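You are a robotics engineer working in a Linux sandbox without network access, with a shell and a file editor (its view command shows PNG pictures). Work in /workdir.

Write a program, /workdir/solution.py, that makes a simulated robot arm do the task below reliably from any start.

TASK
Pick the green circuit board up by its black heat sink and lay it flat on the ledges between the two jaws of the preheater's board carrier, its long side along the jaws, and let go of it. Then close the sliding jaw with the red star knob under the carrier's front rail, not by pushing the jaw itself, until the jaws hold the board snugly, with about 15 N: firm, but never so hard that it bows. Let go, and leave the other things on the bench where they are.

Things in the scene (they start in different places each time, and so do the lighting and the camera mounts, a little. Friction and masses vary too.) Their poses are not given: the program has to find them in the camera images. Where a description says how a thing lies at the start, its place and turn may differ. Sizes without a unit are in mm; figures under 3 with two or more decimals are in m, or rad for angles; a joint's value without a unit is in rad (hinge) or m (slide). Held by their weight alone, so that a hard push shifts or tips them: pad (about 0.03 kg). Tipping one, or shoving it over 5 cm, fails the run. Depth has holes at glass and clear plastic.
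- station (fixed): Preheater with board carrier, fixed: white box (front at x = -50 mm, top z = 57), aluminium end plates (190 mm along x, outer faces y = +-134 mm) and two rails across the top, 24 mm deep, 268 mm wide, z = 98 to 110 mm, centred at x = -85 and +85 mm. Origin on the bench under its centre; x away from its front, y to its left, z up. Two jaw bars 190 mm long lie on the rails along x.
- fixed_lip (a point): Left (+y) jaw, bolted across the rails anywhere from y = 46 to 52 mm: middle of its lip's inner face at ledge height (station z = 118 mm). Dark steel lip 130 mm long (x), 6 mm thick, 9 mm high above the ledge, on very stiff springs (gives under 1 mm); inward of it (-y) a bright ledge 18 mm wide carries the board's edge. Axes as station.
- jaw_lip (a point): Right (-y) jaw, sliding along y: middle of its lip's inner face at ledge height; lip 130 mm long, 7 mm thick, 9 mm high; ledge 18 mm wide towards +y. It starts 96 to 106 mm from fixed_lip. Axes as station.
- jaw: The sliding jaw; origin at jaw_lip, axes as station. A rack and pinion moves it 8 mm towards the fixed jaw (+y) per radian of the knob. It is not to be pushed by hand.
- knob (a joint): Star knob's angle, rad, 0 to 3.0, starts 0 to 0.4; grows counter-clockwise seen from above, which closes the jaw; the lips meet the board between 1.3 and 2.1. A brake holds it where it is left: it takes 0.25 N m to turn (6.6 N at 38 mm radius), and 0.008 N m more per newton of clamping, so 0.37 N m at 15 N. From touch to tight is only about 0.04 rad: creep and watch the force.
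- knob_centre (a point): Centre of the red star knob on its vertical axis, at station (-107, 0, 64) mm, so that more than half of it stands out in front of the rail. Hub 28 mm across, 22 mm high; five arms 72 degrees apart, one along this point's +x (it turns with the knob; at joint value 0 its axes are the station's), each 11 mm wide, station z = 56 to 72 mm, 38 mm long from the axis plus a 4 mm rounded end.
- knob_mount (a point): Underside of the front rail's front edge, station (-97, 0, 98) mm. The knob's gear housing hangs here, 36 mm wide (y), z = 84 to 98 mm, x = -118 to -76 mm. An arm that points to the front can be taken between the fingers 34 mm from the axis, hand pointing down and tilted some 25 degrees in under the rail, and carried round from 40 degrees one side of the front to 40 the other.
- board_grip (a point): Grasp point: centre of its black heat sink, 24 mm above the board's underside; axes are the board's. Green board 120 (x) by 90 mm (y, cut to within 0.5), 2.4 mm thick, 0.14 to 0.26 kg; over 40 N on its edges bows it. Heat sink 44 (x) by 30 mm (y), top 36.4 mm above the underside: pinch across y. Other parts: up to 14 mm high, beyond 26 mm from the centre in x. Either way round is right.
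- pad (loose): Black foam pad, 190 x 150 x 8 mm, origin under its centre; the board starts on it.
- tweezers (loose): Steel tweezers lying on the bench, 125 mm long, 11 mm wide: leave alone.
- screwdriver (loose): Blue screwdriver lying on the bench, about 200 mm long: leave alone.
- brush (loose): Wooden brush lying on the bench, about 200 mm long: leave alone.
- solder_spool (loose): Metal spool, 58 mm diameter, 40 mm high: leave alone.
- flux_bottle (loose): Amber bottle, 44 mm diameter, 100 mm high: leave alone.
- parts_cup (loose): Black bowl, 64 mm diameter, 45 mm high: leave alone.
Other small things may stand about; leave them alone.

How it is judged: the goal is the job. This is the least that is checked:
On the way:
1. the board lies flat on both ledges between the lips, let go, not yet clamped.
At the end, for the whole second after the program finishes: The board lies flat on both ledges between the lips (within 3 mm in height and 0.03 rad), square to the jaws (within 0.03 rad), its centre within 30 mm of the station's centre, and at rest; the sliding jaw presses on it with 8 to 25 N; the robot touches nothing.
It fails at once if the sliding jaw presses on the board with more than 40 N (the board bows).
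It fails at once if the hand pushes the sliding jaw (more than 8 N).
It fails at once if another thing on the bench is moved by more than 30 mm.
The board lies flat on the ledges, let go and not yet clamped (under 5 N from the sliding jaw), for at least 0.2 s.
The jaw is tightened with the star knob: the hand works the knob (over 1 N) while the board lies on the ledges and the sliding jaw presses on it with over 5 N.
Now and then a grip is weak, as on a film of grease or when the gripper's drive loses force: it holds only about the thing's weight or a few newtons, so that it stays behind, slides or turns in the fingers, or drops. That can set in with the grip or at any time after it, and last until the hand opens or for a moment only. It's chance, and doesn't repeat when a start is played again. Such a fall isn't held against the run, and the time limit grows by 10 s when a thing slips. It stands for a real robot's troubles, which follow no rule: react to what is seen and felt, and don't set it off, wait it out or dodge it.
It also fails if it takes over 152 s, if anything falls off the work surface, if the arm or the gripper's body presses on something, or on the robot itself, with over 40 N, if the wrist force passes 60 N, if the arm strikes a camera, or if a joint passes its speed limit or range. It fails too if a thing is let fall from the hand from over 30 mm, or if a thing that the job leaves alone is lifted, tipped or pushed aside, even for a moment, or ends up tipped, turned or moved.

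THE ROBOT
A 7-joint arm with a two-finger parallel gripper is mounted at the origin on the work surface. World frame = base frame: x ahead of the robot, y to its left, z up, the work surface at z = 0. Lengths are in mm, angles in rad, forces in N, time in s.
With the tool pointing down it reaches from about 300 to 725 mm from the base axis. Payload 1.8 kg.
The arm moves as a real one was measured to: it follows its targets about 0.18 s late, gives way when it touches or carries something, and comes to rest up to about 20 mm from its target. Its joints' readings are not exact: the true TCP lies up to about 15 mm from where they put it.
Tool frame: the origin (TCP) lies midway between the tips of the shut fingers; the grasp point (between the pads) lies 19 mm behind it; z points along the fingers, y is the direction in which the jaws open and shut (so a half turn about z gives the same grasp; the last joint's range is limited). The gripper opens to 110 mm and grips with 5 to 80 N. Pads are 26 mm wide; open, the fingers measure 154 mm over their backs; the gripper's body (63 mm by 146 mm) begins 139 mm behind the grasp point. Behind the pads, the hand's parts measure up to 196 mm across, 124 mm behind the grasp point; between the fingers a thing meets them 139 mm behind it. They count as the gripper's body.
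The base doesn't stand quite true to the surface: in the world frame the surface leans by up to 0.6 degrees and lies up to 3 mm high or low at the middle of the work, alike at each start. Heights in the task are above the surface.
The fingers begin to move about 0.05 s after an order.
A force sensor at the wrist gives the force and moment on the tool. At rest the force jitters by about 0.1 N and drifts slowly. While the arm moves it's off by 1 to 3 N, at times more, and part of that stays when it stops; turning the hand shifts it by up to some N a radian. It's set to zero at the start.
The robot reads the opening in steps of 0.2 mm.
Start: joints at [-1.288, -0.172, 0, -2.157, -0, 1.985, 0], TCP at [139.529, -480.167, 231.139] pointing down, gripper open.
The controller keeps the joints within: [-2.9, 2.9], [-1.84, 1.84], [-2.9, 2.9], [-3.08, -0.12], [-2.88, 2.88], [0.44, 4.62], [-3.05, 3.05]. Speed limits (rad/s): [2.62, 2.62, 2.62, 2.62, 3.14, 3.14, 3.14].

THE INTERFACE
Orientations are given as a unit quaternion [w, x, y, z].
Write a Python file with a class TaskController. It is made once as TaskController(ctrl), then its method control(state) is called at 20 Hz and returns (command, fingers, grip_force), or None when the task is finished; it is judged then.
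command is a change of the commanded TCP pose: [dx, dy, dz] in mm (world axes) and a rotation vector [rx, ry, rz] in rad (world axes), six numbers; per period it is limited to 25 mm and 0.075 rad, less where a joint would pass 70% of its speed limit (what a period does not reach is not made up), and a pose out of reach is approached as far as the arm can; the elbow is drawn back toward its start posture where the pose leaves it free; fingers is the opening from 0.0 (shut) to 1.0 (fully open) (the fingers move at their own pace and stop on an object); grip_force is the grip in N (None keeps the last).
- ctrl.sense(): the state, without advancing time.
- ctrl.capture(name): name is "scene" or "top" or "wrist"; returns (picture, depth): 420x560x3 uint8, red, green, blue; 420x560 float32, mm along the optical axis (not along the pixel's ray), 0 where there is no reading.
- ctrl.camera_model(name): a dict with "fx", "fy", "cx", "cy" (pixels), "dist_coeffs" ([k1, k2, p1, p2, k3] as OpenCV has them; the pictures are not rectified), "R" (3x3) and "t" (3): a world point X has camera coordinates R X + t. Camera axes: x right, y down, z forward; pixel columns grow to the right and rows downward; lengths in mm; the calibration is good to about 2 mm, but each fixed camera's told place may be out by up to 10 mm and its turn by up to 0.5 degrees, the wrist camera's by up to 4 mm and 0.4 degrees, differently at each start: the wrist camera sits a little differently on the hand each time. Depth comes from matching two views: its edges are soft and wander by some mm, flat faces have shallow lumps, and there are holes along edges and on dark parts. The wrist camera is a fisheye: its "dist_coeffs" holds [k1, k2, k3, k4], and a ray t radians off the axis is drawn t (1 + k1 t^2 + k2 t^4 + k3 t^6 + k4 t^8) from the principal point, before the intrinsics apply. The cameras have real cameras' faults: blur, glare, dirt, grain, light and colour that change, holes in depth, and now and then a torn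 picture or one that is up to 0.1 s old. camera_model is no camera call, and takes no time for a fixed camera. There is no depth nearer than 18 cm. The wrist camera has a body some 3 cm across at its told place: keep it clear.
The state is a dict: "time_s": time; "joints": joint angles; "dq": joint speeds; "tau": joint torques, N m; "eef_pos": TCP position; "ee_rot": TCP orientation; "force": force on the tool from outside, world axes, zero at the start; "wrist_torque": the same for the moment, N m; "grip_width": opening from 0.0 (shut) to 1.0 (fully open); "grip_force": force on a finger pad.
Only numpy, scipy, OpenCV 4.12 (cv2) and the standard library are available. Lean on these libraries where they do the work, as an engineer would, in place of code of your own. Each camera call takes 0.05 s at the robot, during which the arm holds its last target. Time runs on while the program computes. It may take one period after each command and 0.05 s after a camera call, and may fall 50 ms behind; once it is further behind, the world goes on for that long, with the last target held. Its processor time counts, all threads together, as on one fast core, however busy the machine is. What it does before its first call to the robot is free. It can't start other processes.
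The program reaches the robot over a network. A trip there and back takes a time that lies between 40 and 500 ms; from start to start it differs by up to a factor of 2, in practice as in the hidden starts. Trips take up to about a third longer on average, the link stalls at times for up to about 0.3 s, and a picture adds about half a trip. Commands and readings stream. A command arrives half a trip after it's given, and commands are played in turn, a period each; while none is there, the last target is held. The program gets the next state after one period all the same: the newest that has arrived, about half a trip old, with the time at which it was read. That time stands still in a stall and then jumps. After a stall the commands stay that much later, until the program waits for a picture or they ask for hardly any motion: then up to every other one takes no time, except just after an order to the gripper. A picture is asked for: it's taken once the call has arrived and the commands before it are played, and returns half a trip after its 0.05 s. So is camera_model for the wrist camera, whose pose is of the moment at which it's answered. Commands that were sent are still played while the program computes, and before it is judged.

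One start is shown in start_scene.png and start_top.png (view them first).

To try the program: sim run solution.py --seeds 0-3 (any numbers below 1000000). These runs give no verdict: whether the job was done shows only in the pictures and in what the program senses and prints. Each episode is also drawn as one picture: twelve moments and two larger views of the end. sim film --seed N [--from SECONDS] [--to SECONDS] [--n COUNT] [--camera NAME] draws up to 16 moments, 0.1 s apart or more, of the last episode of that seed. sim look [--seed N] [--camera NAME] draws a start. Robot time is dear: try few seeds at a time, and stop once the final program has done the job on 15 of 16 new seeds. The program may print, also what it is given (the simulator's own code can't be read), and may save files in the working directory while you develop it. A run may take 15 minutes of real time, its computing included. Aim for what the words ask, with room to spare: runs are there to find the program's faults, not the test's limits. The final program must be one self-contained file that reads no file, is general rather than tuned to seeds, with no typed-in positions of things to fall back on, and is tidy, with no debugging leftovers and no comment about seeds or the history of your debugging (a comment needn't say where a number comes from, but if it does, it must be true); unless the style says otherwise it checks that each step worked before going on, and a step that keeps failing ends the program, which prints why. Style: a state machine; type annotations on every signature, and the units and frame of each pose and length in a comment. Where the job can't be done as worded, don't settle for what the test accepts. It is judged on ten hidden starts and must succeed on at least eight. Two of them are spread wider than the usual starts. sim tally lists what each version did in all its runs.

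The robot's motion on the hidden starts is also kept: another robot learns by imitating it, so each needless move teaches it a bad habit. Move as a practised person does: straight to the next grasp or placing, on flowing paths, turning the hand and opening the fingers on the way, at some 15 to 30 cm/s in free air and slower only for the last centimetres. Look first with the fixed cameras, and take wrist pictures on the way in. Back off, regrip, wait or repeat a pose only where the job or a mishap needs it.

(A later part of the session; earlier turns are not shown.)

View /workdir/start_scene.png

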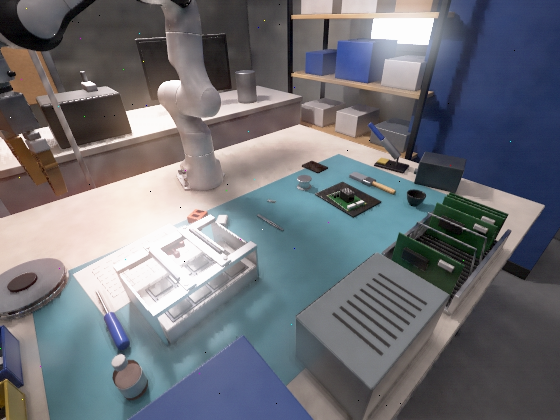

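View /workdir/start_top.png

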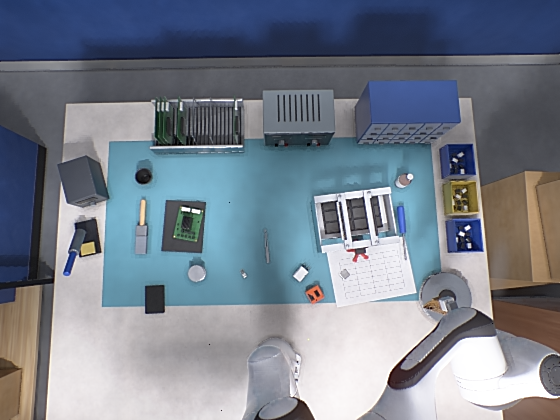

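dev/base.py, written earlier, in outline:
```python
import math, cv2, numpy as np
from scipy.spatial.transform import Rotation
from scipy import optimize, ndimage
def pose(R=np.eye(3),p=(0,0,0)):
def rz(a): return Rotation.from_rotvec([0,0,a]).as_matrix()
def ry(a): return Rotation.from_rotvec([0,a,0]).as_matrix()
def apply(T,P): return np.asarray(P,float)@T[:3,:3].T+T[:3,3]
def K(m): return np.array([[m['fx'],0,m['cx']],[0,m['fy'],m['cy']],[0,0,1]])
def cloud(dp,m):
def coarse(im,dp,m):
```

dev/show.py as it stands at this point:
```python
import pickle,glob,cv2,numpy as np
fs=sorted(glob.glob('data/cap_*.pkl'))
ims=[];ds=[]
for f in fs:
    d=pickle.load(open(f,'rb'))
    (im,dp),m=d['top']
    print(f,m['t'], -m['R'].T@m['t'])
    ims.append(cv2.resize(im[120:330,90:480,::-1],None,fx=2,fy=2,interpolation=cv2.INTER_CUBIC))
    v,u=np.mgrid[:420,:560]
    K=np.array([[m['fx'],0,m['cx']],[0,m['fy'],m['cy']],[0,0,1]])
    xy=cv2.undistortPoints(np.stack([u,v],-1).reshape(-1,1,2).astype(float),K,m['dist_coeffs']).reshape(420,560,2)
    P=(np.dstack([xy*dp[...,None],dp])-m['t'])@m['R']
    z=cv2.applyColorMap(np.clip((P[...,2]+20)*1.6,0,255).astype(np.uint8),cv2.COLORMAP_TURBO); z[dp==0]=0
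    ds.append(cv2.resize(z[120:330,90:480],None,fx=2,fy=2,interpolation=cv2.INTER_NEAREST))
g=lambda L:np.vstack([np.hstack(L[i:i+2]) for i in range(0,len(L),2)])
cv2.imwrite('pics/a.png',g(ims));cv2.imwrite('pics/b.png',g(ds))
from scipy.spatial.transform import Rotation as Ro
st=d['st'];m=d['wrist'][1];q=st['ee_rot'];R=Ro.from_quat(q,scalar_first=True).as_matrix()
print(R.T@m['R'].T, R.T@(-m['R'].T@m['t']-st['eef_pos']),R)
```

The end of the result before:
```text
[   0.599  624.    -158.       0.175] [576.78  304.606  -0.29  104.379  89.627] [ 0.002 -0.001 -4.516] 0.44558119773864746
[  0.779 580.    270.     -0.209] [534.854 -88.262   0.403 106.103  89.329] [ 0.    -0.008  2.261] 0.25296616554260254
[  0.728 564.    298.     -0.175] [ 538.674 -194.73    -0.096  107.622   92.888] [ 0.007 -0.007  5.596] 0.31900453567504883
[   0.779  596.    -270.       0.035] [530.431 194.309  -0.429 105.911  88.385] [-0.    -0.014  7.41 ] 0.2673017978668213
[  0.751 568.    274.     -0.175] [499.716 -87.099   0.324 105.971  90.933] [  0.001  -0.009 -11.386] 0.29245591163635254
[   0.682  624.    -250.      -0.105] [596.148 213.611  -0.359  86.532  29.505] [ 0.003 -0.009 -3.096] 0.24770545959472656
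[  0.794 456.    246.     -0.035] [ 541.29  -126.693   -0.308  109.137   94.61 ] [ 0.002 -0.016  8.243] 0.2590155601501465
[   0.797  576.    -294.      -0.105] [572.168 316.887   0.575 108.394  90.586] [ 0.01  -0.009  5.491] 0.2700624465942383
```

```bash
cd /workdir; cat dev/base.py | sed '/^if __name__/,$d' > dev/ex1.py; cat >> dev/ex1.py <<'E'
import pickle,time
def T_of(st): return pose(Rotation.from_quat(st['ee_rot'],scalar_first=True).as_matrix(),st['eef_pos'])
DOWN=np.diag([1.,-1,-1])
class TaskController:
    def __init__(s,c):
        s.c=c;s.g=s.run();s.log=[];s.pics=[];s.f=1.0;s.cmd=None;s.tag=''
    def control(s,st):
        s.st=st
        if s.cmd is None: s.cmd=T_of(st)
        try: T=next(s.g)
        except StopIteration:
            pickle.dump((s.log,s.pics,s.top),open('/workdir/data/ex1_%d.pkl'%s.id,'wb'));return None
        d=np.r_[T[:3,3]-s.cmd[:3,3],Rotation.from_matrix(T[:3,:3]@s.cmd[:3,:3].T).as_rotvec()];s.cmd=T
        s.log.append((st,T,s.tag));return d,s.f,40
    def move(s,T,v=250,w=0.8):
        A=s.cmd.copy();rv=Rotation.from_matrix(T[:3,:3]@A[:3,:3].T).as_rotvec()
        n=int(max(np.linalg.norm(T[:3,3]-A[:3,3])/v*1.5,np.linalg.norm(rv)/w*1.5,0.5)*20)
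        for i in range(1,n+1):
            u=i/n;u=u*u*(3-2*u)
            yield pose(Rotation.from_rotvec(rv*u).as_matrix()@A[:3,:3],A[:3,3]+u*(T[:3,3]-A[:3,3]))
    def wait(s,n):
        for i in range(n): yield s.cmd
    def pic(s,tag):
        t0=s.c.sense();im=s.c.capture('wrist');t1=s.c.sense();m=s.c.camera_model('wrist');t2=s.c.sense()
        s.pics.append((tag,im,m,t1,t2));print(tag,t0['time_s'],t1['time_s'],t2['time_s'],(t1['eef_pos']-s.cmd[:3,3]).round(1),(t2['eef_pos']-s.cmd[:3,3]).round(1),Rotation.from_matrix(T_of(t2)[:3,:3]@s.cmd[:3,:3].T).as_rotvec().round(3),t2['force'].round(1))
    def run(s):
        im,dp=s.c.capture('top');m=s.c.camera_model('top');s.top=(im,dp,m)
        S,B,_=coarse(im,dp,m);s.id=int(S[1]*1000+abs(S[2]));print(s.id,S,B)
        s.pic('start')
        TS=pose(rz(S[3]),(S[1],S[2],0));TB=pose(rz(B[2]),(B[0],B[1],8))
        yield from s.move(TB@pose(DOWN,(0,0,200)));s.pic('b200')
        yield from s.move(TB@pose(DOWN,(0,0,110)));s.pic('b110')
        yield from s.move(TB@pose(DOWN,(0,0,60)));yield from s.wait(30);s.pic('b60')
        yield from s.move(TB@pose(DOWN,(0,0,200)))
        yield from s.move(TS@pose(DOWN,(-100,0,200)));s.pic('s-100')
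        yield from s.move(TS@pose(DOWN,(0,0,170)));s.pic('s0')
        s.f=0.0
        yield from s.move(TS@pose(DOWN@ry(0.436),(-170,0,150)));s.pic('k150')
        yield from s.move(TS@pose(DOWN@ry(0.436),(-155,0,110)));s.pic('k110')
        s.tag='creep'
        A=s.cmd.copy()
        for i in range(120):
            A=A.copy();A[1,3]+=0.1;yield A
        yield from s.wait(20)
        for i in range(60):
            A=A.copy();A[1,3]-=0.5;yield A
        yield from s.wait(30)
E
sim run dev/ex1.py --seeds 0-2
```

```text
seed 0: ran (33.87 s, 0.26 s of it while the program computed)
  peaks (forces smoothed over 0.04 s; joint_speed as a share of its limit): {'wrist_N': 2.43, 'joint_speed': 0.46}
  printed:
    580270 (0.7793495059013367, 580.0, 270.0, np.float64(-0.20943951023931956)) (534.853515625, -88.2623062133789, 0.40302129434678946, 106.10277557373047, 89.3291015625)
    start 0.675 1.325 1.725 [-0. -0. -0.] [0. 0. 0.] [-0. -0.  0.] [-0.   0.1 -0.1]
    b200 5.0 5.7333 6.1167 [-5.8  5.4 -3.7] [-5.5  3.7 -3.4] [ 0.01  -0.004 -0.023] [-0.7 -0.4 -0.1]
    b110 6.6083 7.2917 7.75 [-3.3  3.6 -7.3] [-2.5  4.1 -6.4] [ 0.021  0.011 -0.004] [-0.7 -0.4 -0.1]
    b60 9.7417 10.4333 10.875 [-3.8  0.8 -5. ] [-3.8  0.7 -5. ] [0.009 0.012 0.005] [-0.6 -0.5  0.2]
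    s-100 13.875 14.6583 15.05 [-7.8 -0.6 -3.8] [-6.2 -2.3 -3.4] [0.011 0.004 0.015] [-0.5 -0.2  0.2]
    s0 15.65 16.325 16.7583 [-4.9 -4.9 -8.8] [-2.8  2.9 -6.1] [ 0.014 -0.001 -0.014] [-0.7  0.1  0. ]
    k150 17.775 18.425 18.8583 [-4.8  4.5 -5.8] [-4.4  1.2 -5.1] [-0.01   0.024  0.008] [-0.6  0.1 -0.2]
    k110 19.3917 20.0083 20.4333 [-5.9 -4.8 -2.5] [-6.3 -4.4 -4. ] [-0.012  0.018  0.009] [-0.4 -0.2 -0.2]
seed 1: ran (38.28 s, 0.28 s of it while the program computed)
  peaks (forces smoothed over 0.04 s; joint_speed as a share of its limit): {'wrist_N': 2.31, 'joint_speed': 0.56}
  printed:
    624158 (0.5987774729728699, 624.0, -158.0, np.float64(0.17453292519943295)) (576.7799682617188, 304.6062927246094, -0.2896334159321121, 104.37857818603516, 89.6268310546875)
    start 0.7667 1.5917 2.0583 [-0. -0.  0.] [ 0. -0.  0.] [-0. -0. -0.] [-0. -0. -0.]
    b200 7.4 8.2083 8.7083 [-3.5  0.2 -4.7] [-2.8 -0.5 -4.1] [ 0.012 -0.007  0.01 ] [0.1 0.3 0. ]
    b110 9.2333 10.0167 10.4917 [-4.   0.9 -8.9] [-3.1  1.4 -6.2] [0.01  0.019 0.01 ] [ 0.2  0.4 -0. ]
    b60 12.4833 13.35 13.825 [-0.6 -4.3 -7.3] [-0.4 -4.6 -7.2] [-0.017  0.003 -0.005] [0.2 0.6 0. ]
    s-100 17.5083 18.2917 18.8 [-8.5 -1.7 -1.4] [-8.4 -1.4 -1.4] [-0.011  0.012 -0.015] [ 0.2  0.4 -0. ]
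    s0 19.475 20.2917 20.75 [-5.3 -0.4 -8.2] [-1.5 -4.9 -5.8] [-0.018 -0.006  0.02 ] [ 0.1  0.4 -0. ]
    k150 21.75 22.5083 23.0583 [-4.1 -2.7 -5.1] [-4.  -2.9 -4.6] [ 0.006  0.022 -0.011] [0.  0.7 0.2]
    k110 23.575 24.2583 24.9 [-7.6  4.2 -2.9] [-8.2  2.9 -4.4] [ 0.007  0.017 -0.008] [-0.   0.7  0. ]
seed 2: ran (35.6 s, 0.23 s of it while the program computed)
  peaks (forces smoothed over 0.04 s; joint_speed as a share of its limit): {'wrist_N': 2.84, 'joint_speed': 0.46}
  printed:
    564298 (0.727576732635498, 564.0, 298.0, np.float64(-0.17453292519943295)) (538.6741943359375, -194.7296142578125, -0.09586754081429127, 107.62181854248047, 92.88793182373047)
    start 0.675 1.3917 1.875 [-0.  0.  0.] [-0.  0. -0.] [ 0.  0. -0.] [-0.  -0.1  0. ]
    b200 4.7333 5.675 6.1 [-2.4  5.7 -3.8] [-2.5  4.2 -3.5] [ 0.006 -0.013 -0.022] [0.  0.2 0.2]
    b110 6.5083 7.325 7.7417 [-2.1  4.3 -8.3] [-1.   4.3 -6.1] [ 0.02   0.006 -0.008] [-0.2  0.  -0. ]
    b60 9.7667 10.5667 11.0583 [-3.4  0.4 -5.4] [-3.4  0.2 -5.5] [ 0.003  0.012 -0.003] [0.  0.1 0. ]
    s-100 14.8333 15.5917 16.1 [-7.3 -1.1 -3.7] [-5.3 -2.2 -3.5] [0.012 0.002 0.014] [-0.2  0.3  0.2]
    s0 16.7083 17.6167 18.0417 [-3.8  0.6 -6.7] [-3.1  2.1 -5.3] [ 0.015 -0.002 -0.017] [-0.2 -0.2  0. ]
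    k150 18.9667 19.875 20.3083 [-2.9  0.6 -6.3] [-2.9  0.6 -6. ] [-0.012  0.025  0.009] [0.1 0.1 0.1]
    k110 20.8417 21.6917 22.125 [-5.9 -4.8 -3.5] [-5.8 -4.5 -3.4] [-0.013  0.016  0.009] [0.1 0.  0.3]
seed 0 drawn, picture: /workdir/pics/film_11_0.png
seed 1 drawn, picture: /workdir/pics/film_11_1.png
seed 2 drawn, picture: /workdir/pics/film_11_2.png
3 run
```

```bash
cd /workdir; cat > dev/show1.py <<'E'
import pickle,glob,cv2,numpy as np,sys
for k,f in enumerate(sorted(glob.glob('data/ex1_*.pkl'))):
    log,pics,top=pickle.load(open(f,'rb'))
    L=[p[1][0][...,::-1] for p in pics[1:]]
    d=pics[5][1][1];L.append(cv2.applyColorMap(np.clip((d-180)*1.0,0,255).astype(np.uint8),cv2.COLORMAP_TURBO))
    d=pics[2][1][1];L.append(cv2.applyColorMap(np.clip((d-180)*1.0,0,255).astype(np.uint8),cv2.COLORMAP_TURBO))
    cv2.imwrite('pics/a%d.png'%k,np.vstack([np.hstack(L[i:i+3]) for i in (0,3,6)]))
E
python3 dev/show1.py
```

View /workdir/pics/a0.png

View /workdir/pics/film_11_0.png

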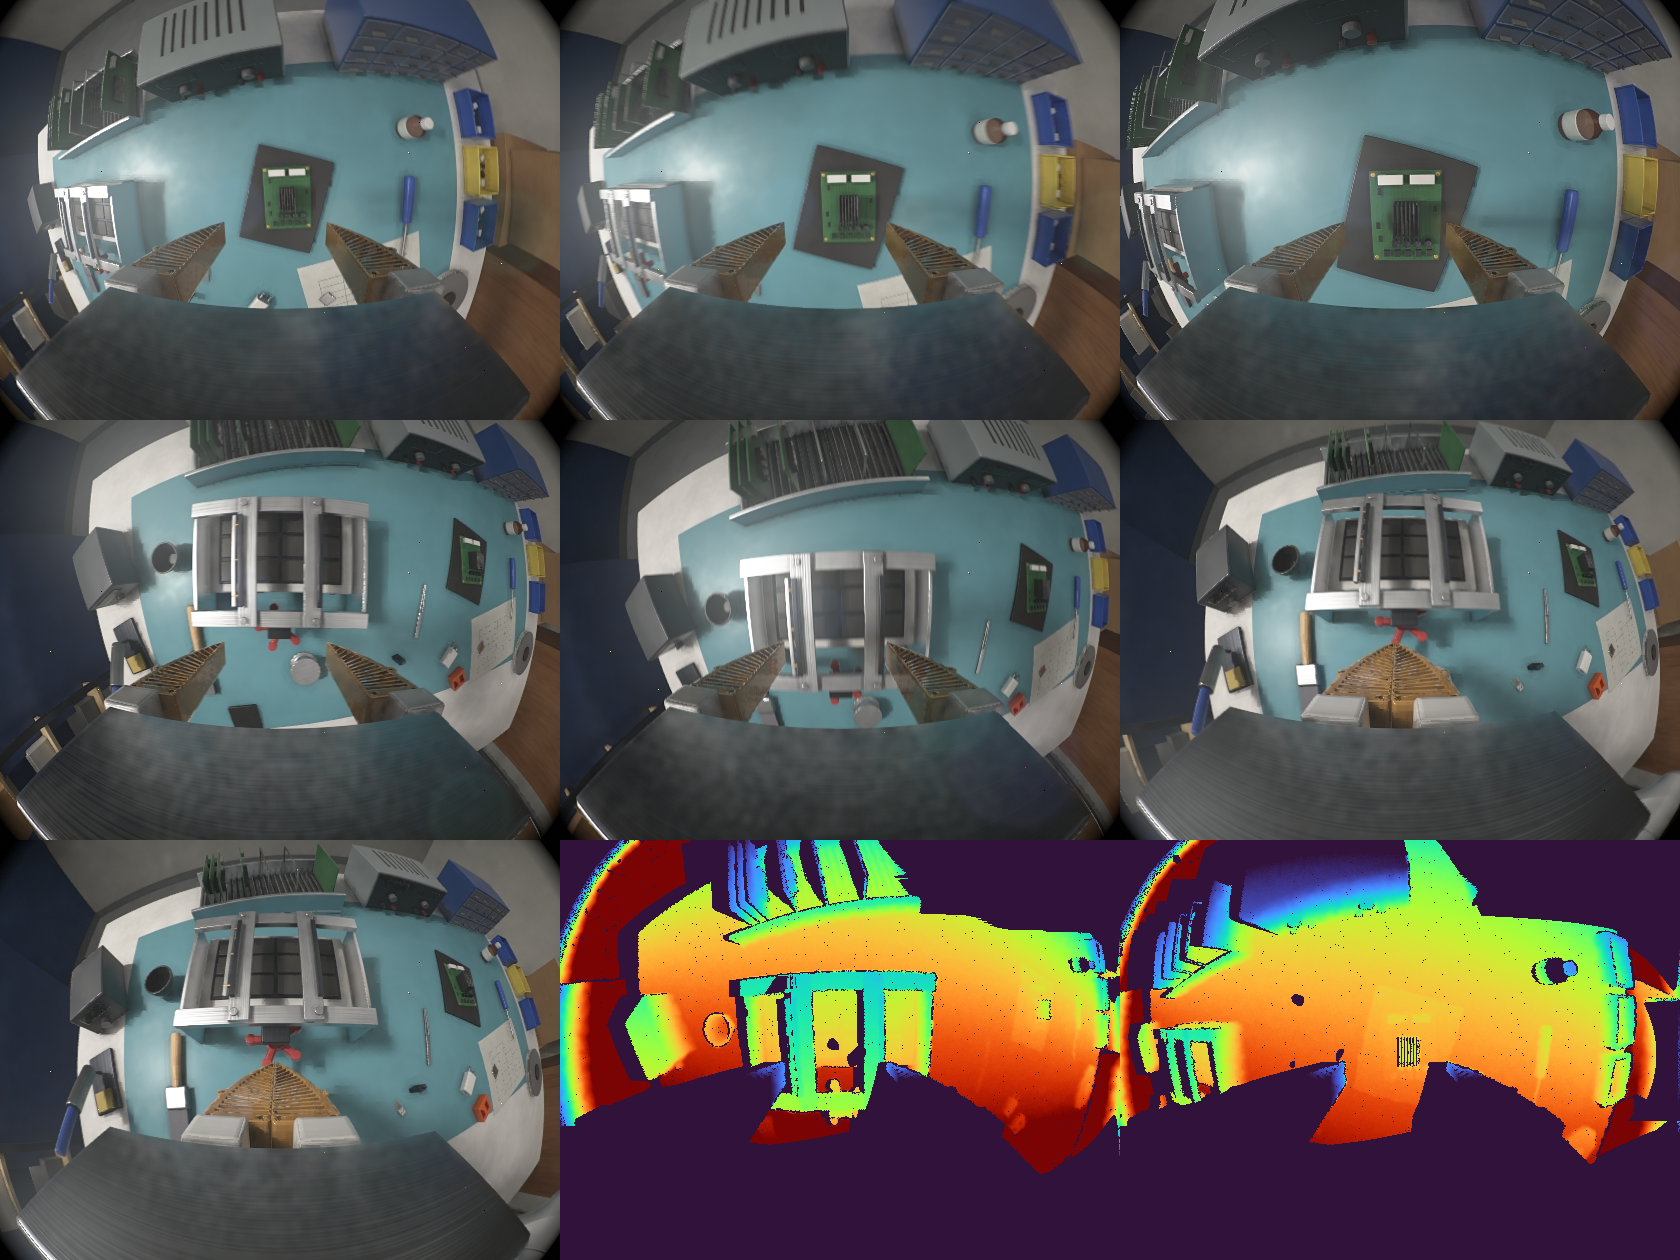

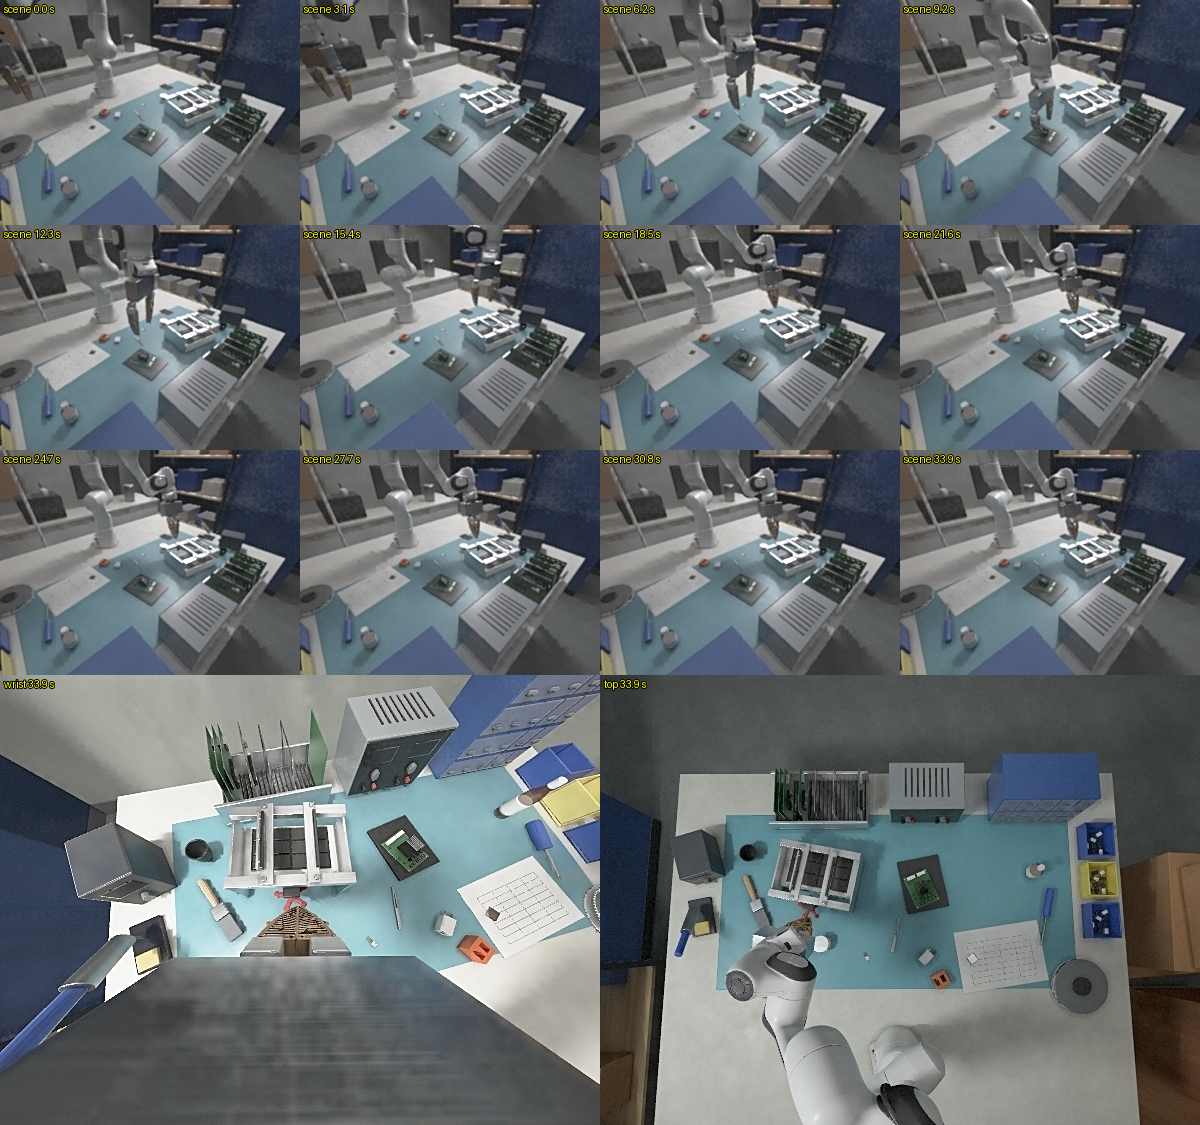

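```bash
cd /workdir; cat > dev/plot.py <<'E'
import cv2,numpy as np
def plot(panels,fn,W=1500,H=230):
    out=[];col=[(0,0,220),(0,150,0),(220,0,0),(0,0,0),(200,0,200),(0,160,220)]
    for title,t,Y in panels:
        Y=np.asarray(Y,float).reshape(len(t),-1);t=np.asarray(t,float);im=np.full((H,W,3),255,np.uint8)
        lo,hi=np.nanmin(Y),np.nanmax(Y)+1e-9
        def ticks(a,b,n):
            s=10**np.floor(np.log10((b-a)/n));s*=min([1,2,5,10],key=lambda k:abs((b-a)/(s*k)-n));return np.arange(np.ceil(a/s),np.floor(b/s)+1)*s
        X=lambda x:60+(x-t.min())/(np.ptp(t))*(W-70);Z=lambda y:H-20-(y-lo)/(hi-lo)*(H-35)
        for v in ticks(lo,hi,6): cv2.line(im,(60,int(Z(v))),(W,int(Z(v))),(220,)*3);cv2.putText(im,'%.4g'%v,(2,int(Z(v))+4),0,0.4,(0,0,0))
        for v in ticks(t.min(),t.max(),20): cv2.line(im,(int(X(v)),0),(int(X(v)),H-20),(220,)*3);cv2.putText(im,'%.4g'%v,(int(X(v))-8,H-5),0,0.4,(0,0,0))
        for k in range(Y.shape[1]):
            ok=np.isfinite(Y[:,k]);cv2.polylines(im,[(np.c_[X(t[ok]),Z(Y[ok,k])]*16).astype(np.int32)],False,col[k%6],1,cv2.LINE_AA,4)
        cv2.putText(im,title,(70,12),0,0.5,(0,0,0));out.append(im)
    cv2.imwrite(fn,np.vstack(out))
E
cat > dev/show2.py <<'E'
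import pickle,glob,cv2,numpy as np,sys
sys.path.insert(0,'dev');from plot import plot
from base import *
L=[]
for k,f in enumerate(sorted(glob.glob('data/ex1_*.pkl'))):
    log,pics,top=pickle.load(open(f,'rb'))
    z=lambda im,x,y:cv2.resize(im[y:y+170,x:x+210,::-1],None,fx=3,fy=3,interpolation=cv2.INTER_CUBIC)
    L.append(np.hstack([z(pics[4][1][0],175,65),z(pics[5][1][0],175,115),z(pics[7][1][0],175,75)]))
    if k==1:
        t=np.array([l[0]['time_s'] for l in log]);p=np.array([l[0]['eef_pos'] for l in log]);c=np.array([l[1][:3,3] for l in log])
        e=np.array([(Rotation.from_quat(l[0]['ee_rot'],scalar_first=True)*Rotation.from_matrix(l[1][:3,:3]).inv()).as_rotvec() for l in log])
        F=np.array([l[0]['force'] for l in log]);M=np.array([l[0]['wrist_torque'] for l in log]);cr=np.array([l[2]=='creep' for l in log])
        plot([('err',t,np.clip(p-c,-20,20)),('rot',t,np.clip(e,-.05,.05)),('F',t,F),('M',t,M),('creep',t[cr],np.c_[p[cr]-c[cr][0],c[cr][:,1]-c[cr][0,1]]),('creep rot',t[cr],e[cr]),('tau',t[cr],np.array([l[0]['tau'] for l in log])[cr]-log[-1][0]['tau'])],'pics/b.png')
cv2.imwrite('pics/a.png',np.vstack(L))
E
python3 dev/show2.py
```

View /workdir/pics/a.png

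View /workdir/pics/b.png

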